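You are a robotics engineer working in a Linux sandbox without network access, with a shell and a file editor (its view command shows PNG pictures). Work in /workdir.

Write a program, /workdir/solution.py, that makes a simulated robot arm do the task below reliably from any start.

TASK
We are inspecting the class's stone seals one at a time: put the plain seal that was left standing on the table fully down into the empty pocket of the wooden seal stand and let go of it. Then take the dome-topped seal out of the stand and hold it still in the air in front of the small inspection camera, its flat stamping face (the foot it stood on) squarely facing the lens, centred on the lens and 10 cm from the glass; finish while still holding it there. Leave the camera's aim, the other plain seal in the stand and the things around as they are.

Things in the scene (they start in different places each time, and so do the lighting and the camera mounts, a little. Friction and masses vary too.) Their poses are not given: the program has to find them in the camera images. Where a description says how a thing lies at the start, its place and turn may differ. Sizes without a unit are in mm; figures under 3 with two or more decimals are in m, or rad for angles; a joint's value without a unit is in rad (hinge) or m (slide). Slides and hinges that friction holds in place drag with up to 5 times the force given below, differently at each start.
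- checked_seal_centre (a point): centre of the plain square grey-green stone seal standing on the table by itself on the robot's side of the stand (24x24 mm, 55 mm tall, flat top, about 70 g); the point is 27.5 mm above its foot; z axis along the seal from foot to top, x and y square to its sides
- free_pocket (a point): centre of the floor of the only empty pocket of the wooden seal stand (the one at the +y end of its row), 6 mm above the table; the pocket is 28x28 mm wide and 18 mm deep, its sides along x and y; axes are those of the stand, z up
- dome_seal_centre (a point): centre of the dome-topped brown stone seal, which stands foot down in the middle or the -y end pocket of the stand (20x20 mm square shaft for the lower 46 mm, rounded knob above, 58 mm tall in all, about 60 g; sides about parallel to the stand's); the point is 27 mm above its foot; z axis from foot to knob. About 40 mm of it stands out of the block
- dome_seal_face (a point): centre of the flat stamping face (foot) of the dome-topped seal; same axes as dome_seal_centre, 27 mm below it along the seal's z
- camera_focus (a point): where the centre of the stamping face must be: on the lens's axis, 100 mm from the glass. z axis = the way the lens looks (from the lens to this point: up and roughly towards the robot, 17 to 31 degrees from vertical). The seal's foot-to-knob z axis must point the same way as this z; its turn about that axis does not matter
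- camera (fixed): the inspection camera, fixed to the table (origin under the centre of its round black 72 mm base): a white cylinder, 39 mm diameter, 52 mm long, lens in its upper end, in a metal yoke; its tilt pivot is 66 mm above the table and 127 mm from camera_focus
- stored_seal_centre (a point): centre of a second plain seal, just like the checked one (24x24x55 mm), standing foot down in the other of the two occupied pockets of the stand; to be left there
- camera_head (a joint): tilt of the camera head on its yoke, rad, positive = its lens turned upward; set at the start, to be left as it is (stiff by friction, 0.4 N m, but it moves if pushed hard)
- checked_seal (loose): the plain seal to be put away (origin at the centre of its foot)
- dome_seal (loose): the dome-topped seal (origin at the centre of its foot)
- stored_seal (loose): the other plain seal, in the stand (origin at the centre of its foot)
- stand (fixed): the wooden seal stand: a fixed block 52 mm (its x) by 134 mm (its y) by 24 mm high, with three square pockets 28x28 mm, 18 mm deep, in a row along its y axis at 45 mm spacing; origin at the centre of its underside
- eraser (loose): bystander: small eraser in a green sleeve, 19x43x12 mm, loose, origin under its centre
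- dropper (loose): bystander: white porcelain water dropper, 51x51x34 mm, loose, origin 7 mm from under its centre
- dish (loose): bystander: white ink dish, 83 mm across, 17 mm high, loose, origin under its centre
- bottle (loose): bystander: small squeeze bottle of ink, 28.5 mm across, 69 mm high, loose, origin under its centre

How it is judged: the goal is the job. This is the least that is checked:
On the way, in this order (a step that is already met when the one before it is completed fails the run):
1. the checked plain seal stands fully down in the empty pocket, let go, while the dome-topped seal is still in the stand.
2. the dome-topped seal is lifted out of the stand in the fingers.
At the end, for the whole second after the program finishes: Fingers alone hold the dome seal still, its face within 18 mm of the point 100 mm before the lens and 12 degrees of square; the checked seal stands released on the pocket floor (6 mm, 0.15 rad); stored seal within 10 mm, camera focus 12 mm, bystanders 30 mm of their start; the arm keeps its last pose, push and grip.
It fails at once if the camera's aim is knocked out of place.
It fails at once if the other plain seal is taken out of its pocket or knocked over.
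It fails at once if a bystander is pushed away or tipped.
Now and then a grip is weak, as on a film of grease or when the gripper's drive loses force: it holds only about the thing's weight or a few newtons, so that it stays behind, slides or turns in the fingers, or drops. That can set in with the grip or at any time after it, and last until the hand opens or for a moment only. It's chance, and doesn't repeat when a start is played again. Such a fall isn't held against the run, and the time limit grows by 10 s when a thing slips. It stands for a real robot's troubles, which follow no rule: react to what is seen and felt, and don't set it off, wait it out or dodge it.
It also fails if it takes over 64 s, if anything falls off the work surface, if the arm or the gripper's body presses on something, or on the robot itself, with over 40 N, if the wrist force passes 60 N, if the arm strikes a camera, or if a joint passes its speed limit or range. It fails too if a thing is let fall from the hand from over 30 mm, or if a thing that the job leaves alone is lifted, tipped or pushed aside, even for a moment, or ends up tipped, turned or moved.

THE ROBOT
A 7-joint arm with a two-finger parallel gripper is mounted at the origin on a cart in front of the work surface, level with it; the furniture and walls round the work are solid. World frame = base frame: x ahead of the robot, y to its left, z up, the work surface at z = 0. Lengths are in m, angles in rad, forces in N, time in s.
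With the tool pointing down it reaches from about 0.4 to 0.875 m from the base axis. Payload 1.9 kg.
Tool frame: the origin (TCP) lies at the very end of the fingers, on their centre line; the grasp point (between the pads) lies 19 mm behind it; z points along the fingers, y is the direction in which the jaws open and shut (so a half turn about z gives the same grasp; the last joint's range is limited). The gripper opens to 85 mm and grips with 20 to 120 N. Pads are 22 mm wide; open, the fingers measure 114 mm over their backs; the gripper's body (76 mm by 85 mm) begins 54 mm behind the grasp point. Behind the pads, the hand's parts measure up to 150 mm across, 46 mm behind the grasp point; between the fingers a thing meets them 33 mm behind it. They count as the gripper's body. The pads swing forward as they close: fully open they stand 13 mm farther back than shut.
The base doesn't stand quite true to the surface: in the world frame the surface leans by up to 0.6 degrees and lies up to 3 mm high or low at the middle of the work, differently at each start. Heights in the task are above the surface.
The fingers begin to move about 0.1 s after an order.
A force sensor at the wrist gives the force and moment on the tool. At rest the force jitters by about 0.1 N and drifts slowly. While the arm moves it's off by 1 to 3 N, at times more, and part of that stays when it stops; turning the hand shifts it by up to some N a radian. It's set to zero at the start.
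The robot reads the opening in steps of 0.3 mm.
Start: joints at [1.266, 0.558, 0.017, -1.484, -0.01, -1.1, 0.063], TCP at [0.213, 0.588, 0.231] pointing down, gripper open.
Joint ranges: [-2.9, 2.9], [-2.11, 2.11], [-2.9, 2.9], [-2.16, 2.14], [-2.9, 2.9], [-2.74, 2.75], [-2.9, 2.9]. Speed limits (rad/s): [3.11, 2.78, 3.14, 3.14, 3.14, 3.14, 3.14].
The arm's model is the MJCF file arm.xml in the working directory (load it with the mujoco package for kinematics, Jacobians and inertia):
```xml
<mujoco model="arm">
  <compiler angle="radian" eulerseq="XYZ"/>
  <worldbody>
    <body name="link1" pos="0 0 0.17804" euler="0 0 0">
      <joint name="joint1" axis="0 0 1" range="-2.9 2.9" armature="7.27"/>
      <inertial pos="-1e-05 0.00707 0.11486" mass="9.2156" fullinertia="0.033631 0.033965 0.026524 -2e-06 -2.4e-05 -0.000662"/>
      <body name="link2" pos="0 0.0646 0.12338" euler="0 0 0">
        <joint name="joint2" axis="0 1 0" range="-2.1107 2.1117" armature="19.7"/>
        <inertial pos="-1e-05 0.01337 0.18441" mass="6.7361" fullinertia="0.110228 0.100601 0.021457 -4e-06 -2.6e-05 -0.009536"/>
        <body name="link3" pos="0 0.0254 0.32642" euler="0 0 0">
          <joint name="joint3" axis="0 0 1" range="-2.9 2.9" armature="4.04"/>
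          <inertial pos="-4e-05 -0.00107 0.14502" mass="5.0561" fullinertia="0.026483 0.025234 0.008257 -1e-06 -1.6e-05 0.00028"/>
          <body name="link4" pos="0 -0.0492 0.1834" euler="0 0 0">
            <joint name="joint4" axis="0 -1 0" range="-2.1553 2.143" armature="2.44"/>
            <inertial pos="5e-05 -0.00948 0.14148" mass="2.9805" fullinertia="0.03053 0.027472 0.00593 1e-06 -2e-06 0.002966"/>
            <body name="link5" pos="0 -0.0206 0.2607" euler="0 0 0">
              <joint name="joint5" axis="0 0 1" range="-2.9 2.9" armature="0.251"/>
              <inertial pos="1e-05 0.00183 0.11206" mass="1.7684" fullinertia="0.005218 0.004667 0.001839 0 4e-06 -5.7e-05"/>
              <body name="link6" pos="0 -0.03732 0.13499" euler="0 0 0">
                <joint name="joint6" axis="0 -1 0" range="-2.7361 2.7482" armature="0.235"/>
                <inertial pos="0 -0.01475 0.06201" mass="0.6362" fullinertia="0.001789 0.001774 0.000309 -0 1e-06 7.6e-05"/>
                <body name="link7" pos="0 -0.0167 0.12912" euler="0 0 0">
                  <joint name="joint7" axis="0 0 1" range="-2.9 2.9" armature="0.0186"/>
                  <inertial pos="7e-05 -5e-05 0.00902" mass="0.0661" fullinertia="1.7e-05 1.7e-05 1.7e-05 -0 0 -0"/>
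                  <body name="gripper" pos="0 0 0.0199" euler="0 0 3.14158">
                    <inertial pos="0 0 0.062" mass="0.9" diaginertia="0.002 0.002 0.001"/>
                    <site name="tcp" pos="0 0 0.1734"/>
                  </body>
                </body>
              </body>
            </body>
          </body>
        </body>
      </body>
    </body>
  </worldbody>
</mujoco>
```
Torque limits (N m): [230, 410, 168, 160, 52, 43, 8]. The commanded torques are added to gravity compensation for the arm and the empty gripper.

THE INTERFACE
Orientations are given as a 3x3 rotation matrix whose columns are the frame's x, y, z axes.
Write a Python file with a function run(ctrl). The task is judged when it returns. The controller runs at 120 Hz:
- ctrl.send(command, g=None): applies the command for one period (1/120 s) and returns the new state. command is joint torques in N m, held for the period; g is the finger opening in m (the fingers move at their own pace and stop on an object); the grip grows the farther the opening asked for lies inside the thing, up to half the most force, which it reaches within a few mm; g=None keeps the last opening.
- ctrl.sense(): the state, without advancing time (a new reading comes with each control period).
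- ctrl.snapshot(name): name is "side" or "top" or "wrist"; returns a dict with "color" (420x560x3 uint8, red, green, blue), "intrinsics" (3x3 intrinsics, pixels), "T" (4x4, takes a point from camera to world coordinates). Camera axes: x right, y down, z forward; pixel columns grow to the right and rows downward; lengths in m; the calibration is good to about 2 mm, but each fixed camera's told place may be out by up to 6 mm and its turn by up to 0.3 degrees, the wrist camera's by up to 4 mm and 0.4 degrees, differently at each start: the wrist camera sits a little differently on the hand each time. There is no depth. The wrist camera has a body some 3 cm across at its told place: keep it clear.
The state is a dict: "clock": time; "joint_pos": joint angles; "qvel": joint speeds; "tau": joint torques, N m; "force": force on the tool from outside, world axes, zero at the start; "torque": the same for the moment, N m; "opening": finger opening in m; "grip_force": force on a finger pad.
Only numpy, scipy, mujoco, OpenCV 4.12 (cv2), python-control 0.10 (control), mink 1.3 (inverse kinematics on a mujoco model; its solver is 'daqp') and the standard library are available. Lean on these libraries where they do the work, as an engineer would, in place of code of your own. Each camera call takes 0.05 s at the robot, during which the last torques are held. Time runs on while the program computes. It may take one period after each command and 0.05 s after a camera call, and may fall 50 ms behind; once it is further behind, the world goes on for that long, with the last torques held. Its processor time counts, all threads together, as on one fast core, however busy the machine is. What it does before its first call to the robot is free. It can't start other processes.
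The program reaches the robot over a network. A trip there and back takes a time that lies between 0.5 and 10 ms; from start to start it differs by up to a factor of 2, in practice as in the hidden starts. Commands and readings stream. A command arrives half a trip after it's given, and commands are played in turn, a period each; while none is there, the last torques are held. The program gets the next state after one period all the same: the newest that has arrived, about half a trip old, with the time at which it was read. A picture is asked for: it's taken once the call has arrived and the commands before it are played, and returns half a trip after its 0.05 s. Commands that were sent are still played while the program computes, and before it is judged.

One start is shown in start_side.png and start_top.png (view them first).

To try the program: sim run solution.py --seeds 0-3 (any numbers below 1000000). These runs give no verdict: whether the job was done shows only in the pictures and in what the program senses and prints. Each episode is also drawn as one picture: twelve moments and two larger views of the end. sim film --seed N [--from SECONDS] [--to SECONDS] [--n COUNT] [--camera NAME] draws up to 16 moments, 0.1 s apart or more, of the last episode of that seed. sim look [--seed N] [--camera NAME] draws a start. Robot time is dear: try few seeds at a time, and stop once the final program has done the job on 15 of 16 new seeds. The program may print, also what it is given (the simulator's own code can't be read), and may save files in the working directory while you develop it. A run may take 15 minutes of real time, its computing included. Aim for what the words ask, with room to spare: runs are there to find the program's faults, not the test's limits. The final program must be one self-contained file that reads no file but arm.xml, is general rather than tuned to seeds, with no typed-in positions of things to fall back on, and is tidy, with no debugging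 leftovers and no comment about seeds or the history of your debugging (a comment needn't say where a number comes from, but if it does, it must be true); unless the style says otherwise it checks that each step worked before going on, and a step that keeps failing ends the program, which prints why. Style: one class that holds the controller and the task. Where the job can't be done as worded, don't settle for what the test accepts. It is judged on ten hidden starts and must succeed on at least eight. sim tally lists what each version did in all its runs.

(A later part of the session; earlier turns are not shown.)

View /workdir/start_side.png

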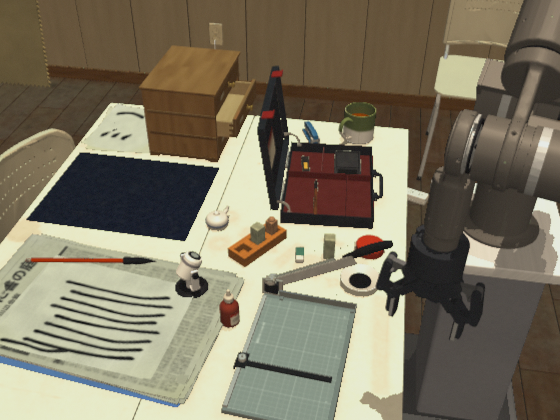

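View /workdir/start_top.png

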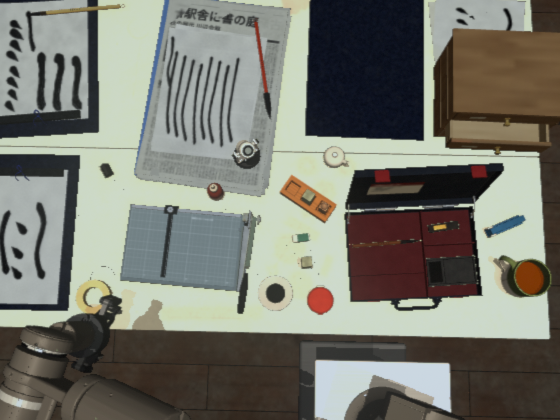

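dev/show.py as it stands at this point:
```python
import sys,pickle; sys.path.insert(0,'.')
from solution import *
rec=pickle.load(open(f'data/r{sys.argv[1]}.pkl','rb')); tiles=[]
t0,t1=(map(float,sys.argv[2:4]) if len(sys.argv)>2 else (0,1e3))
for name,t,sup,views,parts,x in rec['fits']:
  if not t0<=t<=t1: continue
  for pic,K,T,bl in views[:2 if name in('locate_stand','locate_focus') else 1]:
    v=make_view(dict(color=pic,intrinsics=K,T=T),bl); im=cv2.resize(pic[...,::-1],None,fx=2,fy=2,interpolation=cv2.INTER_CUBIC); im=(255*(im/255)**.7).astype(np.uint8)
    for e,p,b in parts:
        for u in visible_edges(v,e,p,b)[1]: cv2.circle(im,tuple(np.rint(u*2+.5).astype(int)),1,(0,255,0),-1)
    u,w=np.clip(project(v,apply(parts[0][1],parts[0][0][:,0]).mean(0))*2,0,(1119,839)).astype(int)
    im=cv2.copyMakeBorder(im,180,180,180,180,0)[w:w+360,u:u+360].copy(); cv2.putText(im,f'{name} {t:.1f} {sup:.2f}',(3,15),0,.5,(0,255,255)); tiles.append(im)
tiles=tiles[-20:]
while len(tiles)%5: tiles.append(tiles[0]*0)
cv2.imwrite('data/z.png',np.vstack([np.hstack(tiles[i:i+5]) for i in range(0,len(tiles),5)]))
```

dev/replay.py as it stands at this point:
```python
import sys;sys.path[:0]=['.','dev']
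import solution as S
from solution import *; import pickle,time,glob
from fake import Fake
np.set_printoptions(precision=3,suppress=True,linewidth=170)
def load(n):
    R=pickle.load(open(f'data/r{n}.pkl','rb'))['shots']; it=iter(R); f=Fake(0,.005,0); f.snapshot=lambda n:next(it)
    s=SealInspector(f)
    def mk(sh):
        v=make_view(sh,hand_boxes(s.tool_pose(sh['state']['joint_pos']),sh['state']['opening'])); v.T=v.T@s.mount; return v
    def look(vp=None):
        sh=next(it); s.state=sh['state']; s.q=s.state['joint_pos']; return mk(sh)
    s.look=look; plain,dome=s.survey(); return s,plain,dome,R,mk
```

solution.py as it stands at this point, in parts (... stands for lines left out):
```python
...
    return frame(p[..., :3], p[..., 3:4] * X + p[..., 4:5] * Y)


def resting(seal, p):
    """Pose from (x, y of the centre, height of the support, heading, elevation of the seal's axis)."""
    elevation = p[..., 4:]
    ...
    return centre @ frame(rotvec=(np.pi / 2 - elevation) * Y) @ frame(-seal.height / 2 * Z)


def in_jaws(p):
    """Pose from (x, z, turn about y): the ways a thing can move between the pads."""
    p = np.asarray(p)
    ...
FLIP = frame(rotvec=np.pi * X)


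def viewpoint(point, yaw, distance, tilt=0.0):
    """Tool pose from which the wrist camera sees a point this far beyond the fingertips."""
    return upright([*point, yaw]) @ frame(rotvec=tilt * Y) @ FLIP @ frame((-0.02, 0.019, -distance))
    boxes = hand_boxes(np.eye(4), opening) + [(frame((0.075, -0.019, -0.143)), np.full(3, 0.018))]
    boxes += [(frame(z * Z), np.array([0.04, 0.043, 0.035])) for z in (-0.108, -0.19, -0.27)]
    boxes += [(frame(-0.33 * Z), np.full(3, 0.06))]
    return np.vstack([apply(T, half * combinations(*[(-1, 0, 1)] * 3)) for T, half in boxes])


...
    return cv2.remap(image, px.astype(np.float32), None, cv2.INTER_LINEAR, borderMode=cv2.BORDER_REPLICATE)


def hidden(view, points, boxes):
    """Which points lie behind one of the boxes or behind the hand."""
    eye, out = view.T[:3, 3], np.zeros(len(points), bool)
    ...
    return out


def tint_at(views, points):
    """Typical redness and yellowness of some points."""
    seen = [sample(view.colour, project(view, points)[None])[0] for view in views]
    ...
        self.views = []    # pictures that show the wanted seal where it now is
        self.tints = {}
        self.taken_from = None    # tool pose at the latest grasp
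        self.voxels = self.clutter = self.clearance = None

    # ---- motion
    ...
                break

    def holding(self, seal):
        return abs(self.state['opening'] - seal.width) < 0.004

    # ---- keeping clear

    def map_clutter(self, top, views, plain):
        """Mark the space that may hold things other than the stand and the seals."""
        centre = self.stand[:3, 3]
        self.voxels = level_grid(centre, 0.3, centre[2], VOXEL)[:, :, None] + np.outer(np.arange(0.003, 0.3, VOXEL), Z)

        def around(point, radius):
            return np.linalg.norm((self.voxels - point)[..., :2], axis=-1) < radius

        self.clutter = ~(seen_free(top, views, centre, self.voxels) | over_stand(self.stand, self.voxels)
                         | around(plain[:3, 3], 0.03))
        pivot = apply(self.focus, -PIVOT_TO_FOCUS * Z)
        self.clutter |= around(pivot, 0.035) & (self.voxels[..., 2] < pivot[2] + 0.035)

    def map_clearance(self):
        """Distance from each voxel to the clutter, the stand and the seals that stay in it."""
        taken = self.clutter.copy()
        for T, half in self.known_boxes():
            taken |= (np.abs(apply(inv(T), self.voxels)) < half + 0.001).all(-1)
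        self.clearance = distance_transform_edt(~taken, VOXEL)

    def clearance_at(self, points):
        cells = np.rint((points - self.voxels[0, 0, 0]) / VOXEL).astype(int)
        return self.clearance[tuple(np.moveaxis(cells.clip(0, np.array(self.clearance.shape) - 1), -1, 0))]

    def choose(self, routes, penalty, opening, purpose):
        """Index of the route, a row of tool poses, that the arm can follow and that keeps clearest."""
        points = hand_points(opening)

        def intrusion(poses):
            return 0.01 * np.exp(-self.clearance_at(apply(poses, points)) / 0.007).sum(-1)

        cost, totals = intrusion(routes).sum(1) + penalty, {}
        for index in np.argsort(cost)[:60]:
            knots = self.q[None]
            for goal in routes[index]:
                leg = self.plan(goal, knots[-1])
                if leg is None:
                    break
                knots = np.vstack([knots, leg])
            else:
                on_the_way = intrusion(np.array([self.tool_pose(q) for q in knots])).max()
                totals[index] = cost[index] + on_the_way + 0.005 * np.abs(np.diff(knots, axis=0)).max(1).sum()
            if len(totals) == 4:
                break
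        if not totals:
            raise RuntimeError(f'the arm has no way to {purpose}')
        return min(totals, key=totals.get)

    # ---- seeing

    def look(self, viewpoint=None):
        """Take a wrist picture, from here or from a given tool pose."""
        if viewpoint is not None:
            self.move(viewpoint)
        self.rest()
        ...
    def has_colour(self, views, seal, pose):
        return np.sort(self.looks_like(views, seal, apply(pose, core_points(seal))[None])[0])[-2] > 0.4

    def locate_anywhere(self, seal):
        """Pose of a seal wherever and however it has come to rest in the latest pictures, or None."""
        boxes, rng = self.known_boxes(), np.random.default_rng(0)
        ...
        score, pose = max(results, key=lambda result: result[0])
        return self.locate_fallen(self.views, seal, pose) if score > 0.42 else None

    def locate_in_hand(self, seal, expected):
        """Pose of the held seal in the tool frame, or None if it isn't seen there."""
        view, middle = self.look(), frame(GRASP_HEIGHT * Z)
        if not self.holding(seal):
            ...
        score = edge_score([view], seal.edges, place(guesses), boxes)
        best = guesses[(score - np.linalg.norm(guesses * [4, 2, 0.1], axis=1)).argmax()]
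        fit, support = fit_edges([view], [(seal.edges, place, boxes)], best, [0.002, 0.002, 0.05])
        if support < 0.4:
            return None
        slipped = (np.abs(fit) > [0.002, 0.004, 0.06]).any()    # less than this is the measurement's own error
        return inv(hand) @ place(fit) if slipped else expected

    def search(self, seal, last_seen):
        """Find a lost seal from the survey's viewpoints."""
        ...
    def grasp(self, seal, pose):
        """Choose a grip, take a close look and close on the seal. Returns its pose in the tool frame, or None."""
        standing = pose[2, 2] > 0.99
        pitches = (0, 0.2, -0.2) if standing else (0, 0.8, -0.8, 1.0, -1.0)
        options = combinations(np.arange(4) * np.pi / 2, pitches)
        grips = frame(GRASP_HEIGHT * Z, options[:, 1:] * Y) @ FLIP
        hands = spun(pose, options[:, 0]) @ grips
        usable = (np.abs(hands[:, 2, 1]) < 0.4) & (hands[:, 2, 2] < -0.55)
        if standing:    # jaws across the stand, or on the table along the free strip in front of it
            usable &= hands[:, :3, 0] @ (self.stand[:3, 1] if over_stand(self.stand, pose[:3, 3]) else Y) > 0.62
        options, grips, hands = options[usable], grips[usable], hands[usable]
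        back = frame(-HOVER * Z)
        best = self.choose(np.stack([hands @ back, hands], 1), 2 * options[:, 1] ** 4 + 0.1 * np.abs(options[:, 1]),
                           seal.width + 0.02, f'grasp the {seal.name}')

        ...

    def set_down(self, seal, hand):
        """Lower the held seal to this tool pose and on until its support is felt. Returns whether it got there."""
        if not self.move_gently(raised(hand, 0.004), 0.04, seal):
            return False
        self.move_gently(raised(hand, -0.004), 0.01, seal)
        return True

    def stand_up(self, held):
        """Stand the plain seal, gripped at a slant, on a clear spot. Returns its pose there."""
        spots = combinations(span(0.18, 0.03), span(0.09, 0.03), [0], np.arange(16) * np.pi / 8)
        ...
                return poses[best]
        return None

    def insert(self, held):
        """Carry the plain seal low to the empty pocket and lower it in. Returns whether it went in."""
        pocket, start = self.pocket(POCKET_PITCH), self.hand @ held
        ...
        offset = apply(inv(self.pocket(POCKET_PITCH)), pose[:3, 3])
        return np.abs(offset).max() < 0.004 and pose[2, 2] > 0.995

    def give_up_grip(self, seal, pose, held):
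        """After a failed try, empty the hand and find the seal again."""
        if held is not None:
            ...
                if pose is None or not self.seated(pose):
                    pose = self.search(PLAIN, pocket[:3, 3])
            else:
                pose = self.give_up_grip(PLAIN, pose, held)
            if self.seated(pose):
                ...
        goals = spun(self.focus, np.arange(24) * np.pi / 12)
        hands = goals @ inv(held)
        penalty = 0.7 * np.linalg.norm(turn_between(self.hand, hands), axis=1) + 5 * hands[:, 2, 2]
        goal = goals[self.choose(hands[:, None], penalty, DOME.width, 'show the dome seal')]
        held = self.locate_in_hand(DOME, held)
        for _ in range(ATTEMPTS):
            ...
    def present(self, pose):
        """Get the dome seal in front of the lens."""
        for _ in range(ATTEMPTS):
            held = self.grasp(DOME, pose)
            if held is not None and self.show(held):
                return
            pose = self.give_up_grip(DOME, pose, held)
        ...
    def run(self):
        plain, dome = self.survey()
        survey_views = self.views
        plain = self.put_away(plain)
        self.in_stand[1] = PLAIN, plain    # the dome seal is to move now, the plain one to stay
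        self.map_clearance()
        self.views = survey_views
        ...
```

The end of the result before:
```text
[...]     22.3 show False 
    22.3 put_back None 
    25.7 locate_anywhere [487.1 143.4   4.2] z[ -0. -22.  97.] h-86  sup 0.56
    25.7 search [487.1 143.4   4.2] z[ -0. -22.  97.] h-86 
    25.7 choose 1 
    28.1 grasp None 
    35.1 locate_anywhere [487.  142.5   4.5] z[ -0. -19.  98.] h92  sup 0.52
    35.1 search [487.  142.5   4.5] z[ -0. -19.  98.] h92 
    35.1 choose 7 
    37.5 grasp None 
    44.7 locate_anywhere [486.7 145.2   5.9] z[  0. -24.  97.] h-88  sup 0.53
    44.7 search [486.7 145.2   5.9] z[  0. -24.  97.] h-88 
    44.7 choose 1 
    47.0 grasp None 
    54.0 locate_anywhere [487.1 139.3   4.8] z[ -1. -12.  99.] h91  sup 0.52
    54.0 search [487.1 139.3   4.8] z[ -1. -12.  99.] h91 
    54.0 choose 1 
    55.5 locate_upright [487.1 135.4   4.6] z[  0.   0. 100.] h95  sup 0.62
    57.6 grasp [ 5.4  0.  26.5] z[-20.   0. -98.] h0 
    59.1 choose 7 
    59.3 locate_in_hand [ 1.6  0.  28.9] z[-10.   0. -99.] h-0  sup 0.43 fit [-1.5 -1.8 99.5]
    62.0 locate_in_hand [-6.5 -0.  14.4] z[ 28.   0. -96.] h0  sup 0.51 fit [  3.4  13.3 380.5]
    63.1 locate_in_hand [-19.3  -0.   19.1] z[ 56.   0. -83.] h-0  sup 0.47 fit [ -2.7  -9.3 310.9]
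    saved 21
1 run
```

```bash
cd /workdir; python dev/show.py 21 24 64; cp data/z.png data/z2.png; python dev/show.py 18 12 30; cp data/z.png data/z3.png; python dev/show.py 17 14 33;  python -c "
import cv2,numpy as np
cv2.imwrite('data/z.png',np.vstack([cv2.imread('data/z3.png'),cv2.imread('data/z.png')]))"
```

View /workdir/data/z2.png

View /workdir/data/z.png

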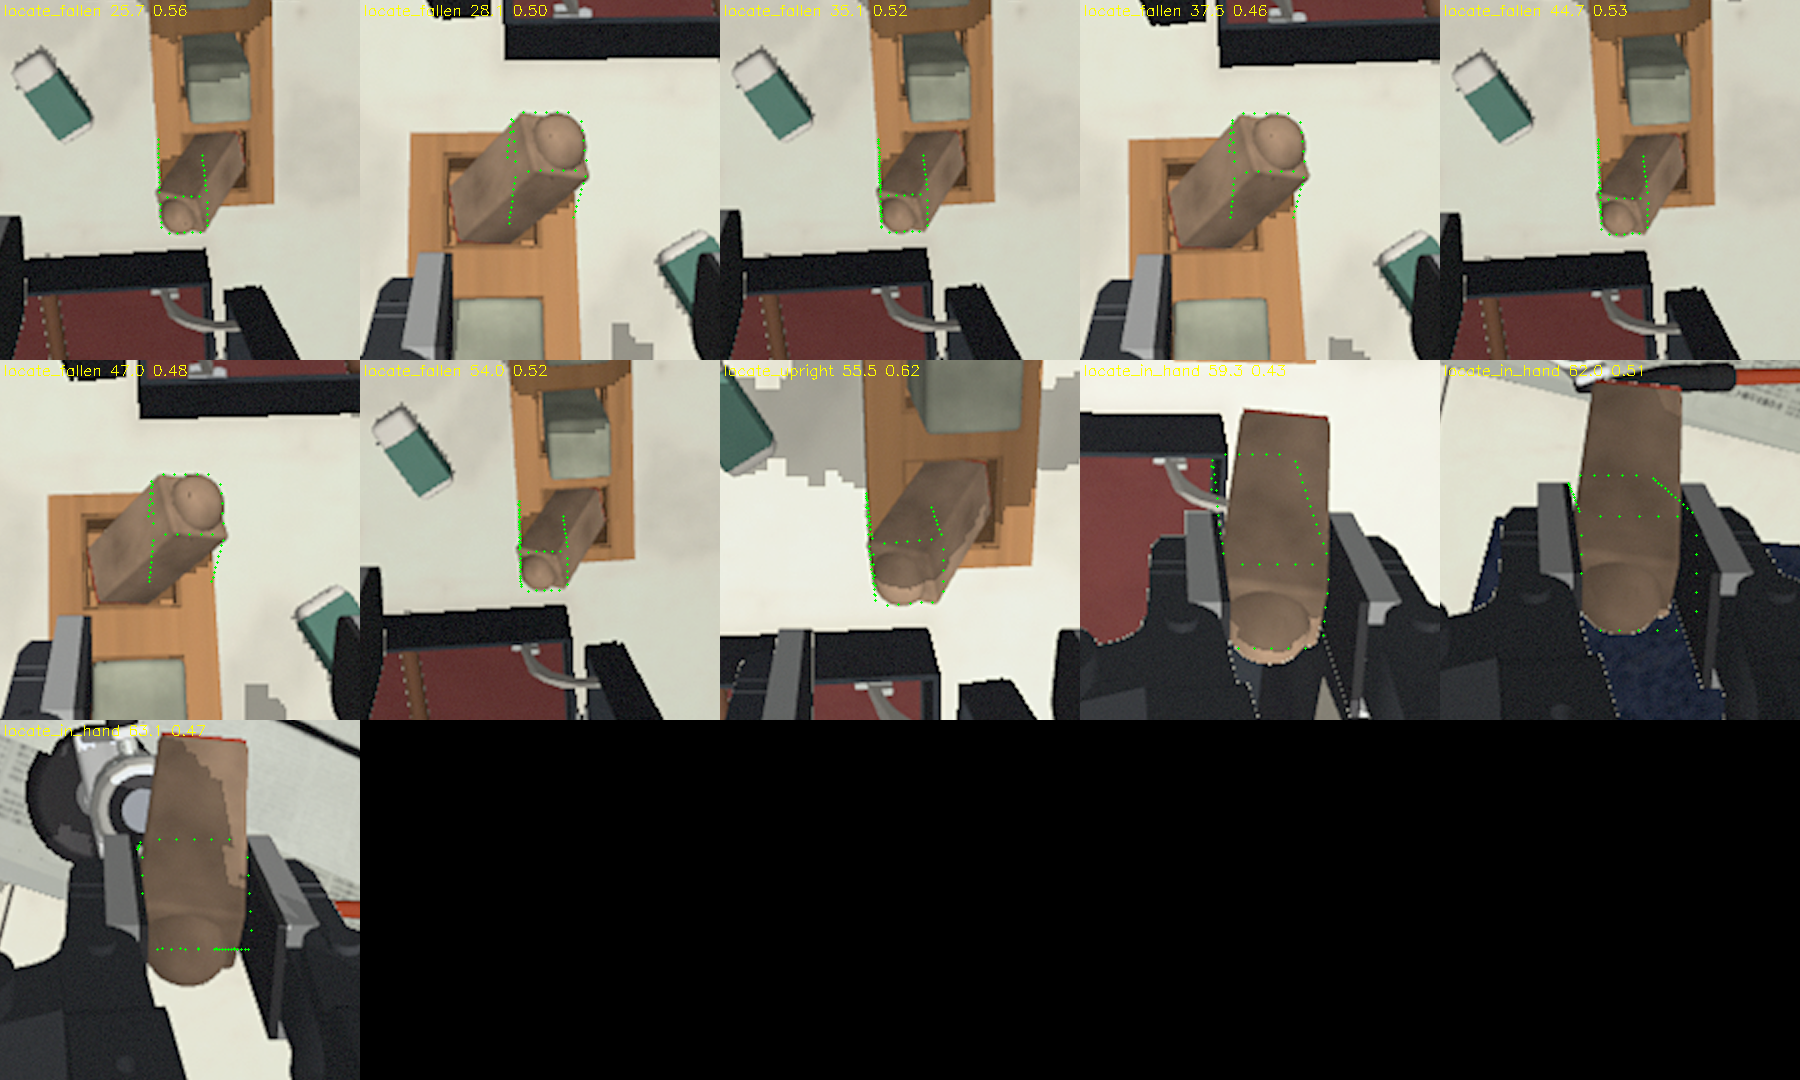

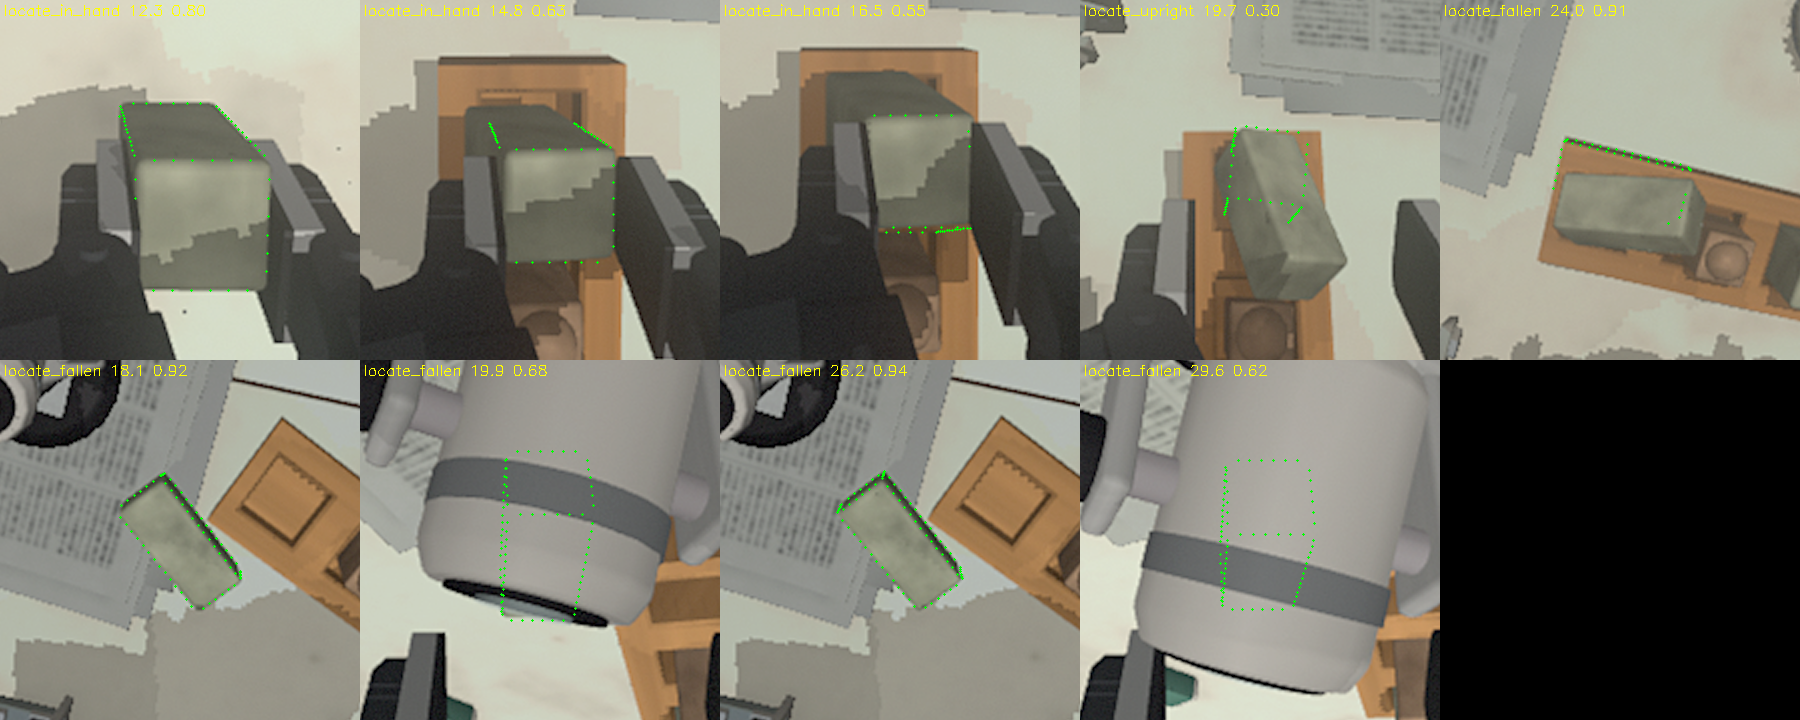

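```bash
cd /workdir; python - <<'E'
s=open('solution.py').read()
def rep(a,b):
    global s
    assert a in s,a
    s=s.replace(a,b)
def cut(a,b,new):
    global s
    i=s.index(a); j=s.index(b,i); s=s[:i]+new+s[j:]
cut("def resting(","def in_jaws",'''def random_rests(seal, place, supports, count, rng):
    """Centre poses of a seal that stands, lies or leans near a place, on supports of the given heights."""
    elevation = rng.choice([0, 0, 0, np.pi / 2, np.pi / 2, 1.25, 1.0, 0.7, 0.35, -0.35, -0.7], count)
    roll = rng.uniform(-0.8, 0.8, count) * np.abs(np.sin(elevation))
    lift = (seal.height * np.abs(np.sin(elevation)) + seal.width * np.cos(elevation)) / 2
    centres = np.c_[place[:2] + rng.normal(0, 0.006, (count, 2)), rng.choice(supports, count) + lift]
    headed = spun(frame(centres), rng.uniform(-np.pi, np.pi, count))
    return spun(headed @ frame(rotvec=np.outer(np.pi / 2 - elevation, Y)), roll)


''')
rep("combinations(*[(-1, 0, 1)] * 3)","combinations(*[np.linspace(-1, 1, 4)] * 3)")
cut("def hidden(","def tint_at",'''def behind(eye, points, T, half):
    """Which points lie behind a box, or behind each of a stack of boxes, as seen from the eye."""
    to_box = T[..., :3, :3].swapaxes(-1, -2)
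    origin, ray = to_box @ (eye - T[..., :3, 3])[..., None], to_box @ (points - eye).T + 1e-12
    t1, t2 = (-half[:, None] - origin) / ray, (half[:, None] - origin) / ray
    near, far = np.minimum(t1, t2).max(-2), np.maximum(t1, t2).min(-2)
    return (near < far) & (near < 1) & (far > 0)


def hidden(view, points, boxes):
    """Which points lie behind one of the boxes or behind the hand."""
    out = np.zeros(len(points), bool)
    for box in [*boxes, *view.blocks]:
        out |= behind(view.T[:3, 3], points, *box)
    return out


''')
cut("    def locate_anywhere","    def locate_in_hand",'''    def coloured_patch(self, view, seal, place, rng):
        """Points on the table behind the patch of the seal's tint near a place, as one view sees it."""
        eye = view.T[:3, 3]
        spot = project(view, place)
        grid = level_grid(eye + (place - eye) * eye[2] / (eye[2] - place[2]), 0.07, 0)
        mask = np.uint8(self.looks_like([view], seal, grid) > 0.4)
        _, labels = cv2.connectedComponents(cv2.morphologyEx(mask, cv2.MORPH_OPEN, np.ones((3, 3))))
        points, labels = grid[labels > 0], labels[labels > 0]
        if len(points) < 30:
            return None
        nearest = labels[np.linalg.norm(project(view, points) - spot, axis=1).argmin()]
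        return rng.choice(points[labels == nearest], 40)

    def locate_anywhere(self, seal):
        """Pose of a seal wherever and however it has come to rest in the latest pictures, or None."""
        boxes, rng, to_foot = self.known_boxes(), np.random.default_rng(0), frame(-seal.height / 2 * Z)
        edges = np.vstack([seal.edges[::2], KNOB_EDGES]) if seal is DOME else seal.edges[::2]
        grid = level_grid(self.stand[:3, 3], 0.3, 0)
        score = np.max([ring_mean(self.looks_like(self.views, seal, grid + z * Z), 0, 0.01)
                        for z in (0.015, 0.04)], 0)

        def merit(centres, patches):
            """High if the edges fit, the inside has the seal's tint and the coloured patches are covered."""
            poses = centres @ to_foot
            covered = [behind(view.T[:3, 3], patch, *seal_box(seal, poses)).mean(1)
                       for view, patch in zip(self.views, patches) if patch is not None]
            return (edge_score(self.views, edges, poses, boxes) * np.mean(covered or [0], 0)
                    * self.looks_like(self.views, seal, apply(poses, core_points(seal))).mean(1))

        results = []
        for place in best_places(score, grid, 2):
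            patches = [self.coloured_patch(view, seal, place + 0.025 * Z, rng) for view in self.views]
            supports = [0, 0.006, 0.014, STAND_SIZE[2]] if over_stand(self.stand, place) else [0, 0.004]
            guesses = random_rests(seal, place, self.stand[2, 3] + np.array(supports), 3000, rng)
            for spread in (1, 0.8, 0.6, 0.4, 0.25):
                best = guesses[np.argsort(-merit(guesses, patches))[:25]]
                nudges = frame(*rng.normal(0, spread * np.array([0.002, 0.13])[:, None, None, None], (2, 25, 25, 3)))
                guesses = np.vstack([best, *(best @ nudges)])
            merits = merit(guesses, patches)
            results.append((merits.max(), guesses[merits.argmax()] @ to_foot))
        score, pose = max(results, key=lambda result: result[0])
        return self.locate_fallen(self.views, seal, pose) if score > 0.33 else None

''')
rep("""        if support < 0.4:
            return None
        slipped = (np.abs(fit) > [0.002, 0.004, 0.06]).any()    # less than this is the measurement's own error
        return inv(hand) @ place(fit) if slipped else expected
""","""        if support > 0.45 and (np.abs(fit) < [0.0025, 0.004, 0.06]).all():    # within the measurement's own error
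            return expected
        held = inv(hand) @ place(fit)
        return held if support > 0.6 and inv(held)[2, 3] < GRASP_HEIGHT + 0.014 else None
""")
rep("or None if it isn't seen there.","or None if it isn't seen well between the pads.")
rep("seal.width) < 0.004","seal.width) < 0.003")
# solids and choose
rep("self.voxels = self.clutter = self.clearance = None","self.voxels = self.clutter = self.solid = self.clearance = None")
cut("    def map_clutter","    # ---- seeing",'''    def map_clutter(self, top, views, plain):
        """Mark the space that may hold things other than the stand and the seals."""
        centre = self.stand[:3, 3]
        levels = np.arange(VOXEL / 2, 0.3, VOXEL)
        self.voxels = level_grid(centre, 0.3, centre[2], VOXEL)[:, :, None] + np.outer(levels, Z)
        at_seal = np.linalg.norm((self.voxels - plain[:3, 3])[..., :2], axis=-1) < 0.03
        self.clutter = ~(seen_free(top, views, centre, self.voxels) | over_stand(self.stand, self.voxels) | at_seal)

    def map_clearance(self):
        """Mark the things whose shapes are known, and find each voxel's distance to these and the clutter."""
        offset = self.voxels - apply(self.focus, -PIVOT_TO_FOCUS * Z)
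        self.solid = (np.linalg.norm(offset[..., :2], axis=-1) < 0.043) & (offset[..., 2] < 0.042)
        for T, half in self.known_boxes():
            self.solid |= (np.abs(apply(inv(T), self.voxels)) < half + 0.001).all(-1)
        self.clearance = distance_transform_edt(~(self.solid | self.clutter), VOXEL)
        self.clearance[..., -1] = 1    # the space above the map counts as free

    def cells(self, points):
        index = np.rint((points - self.voxels[0, 0, 0]) / VOXEL).astype(int)
        return tuple(np.moveaxis(index.clip(0, np.array(self.solid.shape) - 1), -1, 0))

    def choose(self, routes, penalty, opening, purpose, cautious=True):
        """Index of the route, a row of tool poses, that the arm can follow and that keeps clearest.

        No route may meet a known thing. If cautious, the hand may lean far only into space seen to be free.
        """
        points = hand_points(opening)

        def risk(poses):
            cells = self.cells(apply(poses, points))
            closeness = np.exp(-self.clearance[cells] / 0.007).mean(-1)
            blind = cautious & (poses[..., 2, 2] > -0.85) & (closeness > 0.06)
            return np.where(self.solid[cells].any(-1) | blind, np.inf, 2.7 * closeness)

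        cost, totals = risk(routes).sum(1) + penalty, {}
        for index in np.argsort(cost)[:min(np.isfinite(cost).sum(), 60)]:
            legs = [self.q[None]]
            for goal in routes[index]:
                legs.append(self.plan(goal, legs[-1][-1]))
                if legs[-1] is None:
                    break
            else:
                on_the_way = risk(np.array([self.tool_pose(q) for q in np.vstack(legs)[2:]])).max()
                effort = sum(len(leg) * np.abs(np.diff(leg, axis=0)).max() for leg in legs[1:])
                if np.isfinite(on_the_way):
                    totals[index] = cost[index] + on_the_way + 0.02 * effort
            if len(totals) == 4:
                break
        if not totals:
            raise RuntimeError(f'the arm has no way to {purpose}')
        return min(totals, key=totals.get)

''')
rep("DOME.width, 'show the dome seal')","DOME.width, 'show the dome seal', cautious=False)")
cut("        pitches = (0, 0.2, -0.2)","        if standing:    # jaws",'''        # A grip is a quarter turn about the seal's axis and a pitch of the hand away from that axis.
        options = combinations(np.arange(4) * np.pi / 2, (0, 0.2, -0.2) if standing else PITCHES)
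        grips = grip_pose(options[:, 1])
        hands = spun(pose, options[:, 0]) @ grips
        usable = (np.abs(hands[:, 2, 1]) < 0.6) & (hands[:, 2, 2] < -0.55)
''')
rep("2 * options[:, 1] ** 4 + 0.1 * np.abs(options[:, 1])","options[:, 1] ** 4 + 0.1 * np.abs(options[:, 1])")
rep("HOVER = ","PITCHES = (0, 0.25, -0.25, 0.8, -0.8, 1.0, -1.0, np.pi / 2, -np.pi / 2)    # of grips on a fallen seal\nHOVER = ")
rep("def viewpoint(",'''def grip_pose(pitch):
    """Tool pose in the frame of a seal that is gripped at this pitch from its axis."""
    return frame(GRASP_HEIGHT * Z, np.multiply.outer(pitch, Y)) @ FLIP


def pitch_of(held):
    return np.arctan2(-held[2, 0], -held[2, 2])


def viewpoint(''')
cut("    def stand_up","    def insert",'''    def reposition(self, seal, held):
        """Set a seal that was picked up lying down on a clear spot, for a better grip. Returns its pose or None.

        Gripped at a slant, it is stood upright. Gripped straight across, it is laid where a slanted grip has room.
        """
        pitch = pitch_of(held)
        poses = self.stand @ upright(combinations(span(0.18, 0.03), span(0.09, 0.03), [0], np.arange(16) * np.pi / 8))
        if abs(pitch) > 1.3:
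            poses = poses @ frame(seal.width / 2 * Z, -np.sign(pitch) * np.pi / 2 * Y)
        poses = poses[self.clearance[self.cells(apply(poses, core_points(seal)))].min(1) > 0.025]
        lifted = raised(self.hand, 0.11 - self.hand[2, 3])
        hands = poses @ inv(held)
        route = [np.broadcast_to(lifted, hands.shape), raised(hands, 0.09), hands]
        if abs(pitch) > 1.3:
            route += [raised(hands, 0.07), poses @ grip_pose(np.sign(pitch) * 0.8)]
        turns = np.linalg.norm(turn_between(lifted, hands), axis=1)
        best = self.choose(np.stack(route, 1), 0.03 * turns, seal.width + 0.02, f'set the {seal.name} down')
        if self.move_gently(lifted, 0.25, seal) and self.move_gently(route[1][best], 0.25, seal):
            held = self.locate_in_hand(seal, held)
            if held is not None and self.set_down(seal, poses[best] @ inv(held)):
                return poses[best]
        return None

''')
cut("    def give_up_grip","    def show",'''    def start_over(self, seal, pose, held):
        """After a failed try, empty the hand and find the seal again."""
        if held is not None:
            self.put_back(seal)
        last_seen = pose[:3, 3] if held is None else self.hand[:3, 3]
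        self.let_go(seal)
        return self.search(seal, last_seen)

    def pick_up(self, seal, pose, most_pitch):
        """Grip the seal at no more than this pitch from its axis. Returns its pose in the tool frame.

        Returns None if the plain seal turns out to stand in its pocket already.
        """
        for _ in range(ATTEMPTS):
            if seal is PLAIN and self.seated(pose):
                return None
            held = self.grasp(seal, pose)
            if held is not None and abs(pitch_of(held)) <= most_pitch:
                return held
            better = None if held is None else self.reposition(seal, held)
            if better is None:
                pose = self.start_over(seal, pose, held)
            else:
                self.let_go(seal)
                pose, self.views = better, []
        raise RuntimeError(f'the {seal.name} could not be picked up')

    def put_away(self, pose):
        """Get the plain seal into the empty pocket."""
        pocket = self.pocket(POCKET_PITCH)
        for _ in range(ATTEMPTS):
            held = self.pick_up(PLAIN, pose, 0.3)
            if held is None:
                return
            if not self.insert(held):
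                pose = self.start_over(PLAIN, pose, held)
                continue
            self.let_go(PLAIN)
            pose = self.locate_upright([self.look()], PLAIN, pocket, 0.002, 0.13)
            if pose is None or not self.seated(pose):
                pose = self.search(PLAIN, pocket[:3, 3])
            if self.seated(pose):
                return
        raise RuntimeError('the plain seal could not be put into the pocket')

''')
rep("""            held = self.grasp(DOME, pose)
            if held is not None and self.show(held):""","""            held = self.pick_up(DOME, pose, 1.1)
            if self.show(held):""")
rep("give_up_grip","start_over")
rep("""        plain = self.put_away(plain)
        self.in_stand[1] = PLAIN, plain ""","""        self.put_away(plain)
        self.in_stand[1] = PLAIN, self.pocket(POCKET_PITCH) """)
rep("""        if not self.move_gently(raised(hand, 0.004), 0.04, seal):
            return False""","""        if self.hand[2, 3] > hand[2, 3] + 0.05 and not self.move_gently(raised(hand, 0.025), 0.12, seal):
            return False
        if not self.move_gently(raised(hand, 0.004), 0.04, seal):
            return False""")
open('solution.py','w').write(s)
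E
sed -i "s/'stand_up'/'reposition'/; s/'give_up'/'start_over'/" dev/dbg.py
cat > dev/t11.py <<'E'
from replay import *
print(pitch_of(inv(grip_pose(.8))))
def mx(a,key=None,**k):
    if key and key.__name__=='<lambda>': print('   merits',np.array([key(x) for x in a]),end='')
    return max(a,key=key,**k) if key else max(a)
tiles=[]
for n,seal in ((14,PLAIN),(17,PLAIN),(18,PLAIN),(19,DOME),(20,DOME),(21,DOME)):
    s,plain,dome,R,mk=load(n)
    if seal is DOME: s.in_stand[1]=PLAIN,s.pocket(.045)
    idx=[i for i,sh in enumerate(R) if i>7 and sh['state']['opening']>.08]
    for i in [i for i in idx if i+1 in idx][:2]:
        s.views=[mk(R[i]),mk(R[i+1])]; t=time.time(); S.max=lambda *a,**k: mx(*a,**k) if k else max(*a); p=s.locate_anywhere(seal); del S.max; print(n,i,None if p is None else (p[:3,3],p[:3,2]),time.time()-t)
        if p is not None:
          for v in s.views:
            im=cv2.resize(v.picture[...,::-1],None,fx=3,fy=3,interpolation=cv2.INTER_CUBIC)
            for u in visible_edges(v,seal.edges,p,s.known_boxes())[1]: cv2.circle(im,tuple(np.rint(u*3+1).astype(int)),1,(0,255,0),-1)
            u,w=np.clip(project(v,apply(p,.027*Z))*3,0,(1679,1259)).astype(int); tiles.append(cv2.copyMakeBorder(im,150,150,150,150,0)[w:w+300,u:u+300])
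while len(tiles)%6: tiles.append(tiles[0]*0)
cv2.imwrite('data/z.png',np.vstack([np.hstack(tiles[i:i+6]) for i in range(0,len(tiles),6)]))
E
python dev/t11.py
```

View /workdir/data/z.png

```text
0.8
Traceback (most recent call last):
  File "/workdir/dev/t11.py", line 12, in <module>
    s.views=[mk(R[i]),mk(R[i+1])]; t=time.time(); S.max=lambda *a,**k: mx(*a,**k) if k else max(*a); p=s.locate_anywhere(seal); del S.max; print(n,i,None if p is None else (p[:3,3],p[:3,2]),time.time()-t)
                                                                                                       ~~~~~~~~~~~~~~~~~^^^^^^
  File "/workdir/solution.py", line 823, in locate_anywhere
    nudges = frame(*rng.normal(0, spread * np.array([0.002, 0.13])[:, None, None, None], (2, 25, 25, 3)))
  File "/workdir/solution.py", line 57, in frame
    T[..., :3, :3] = Rotation.from_rotvec(rotvec.copy()).as_matrix()
                     ~~~~~~~~~~~~~~~~~~~~^^^^^^^^^^^^^^^
  File "scipy/spatial/transform/_rotation.pyx", line 1280, in scipy.spatial.transform._rotation.Rotation.from_rotvec
ValueError: Expected `rot_vec` to have shape (3,) or (N, 3), got (25, 25, 3)
```

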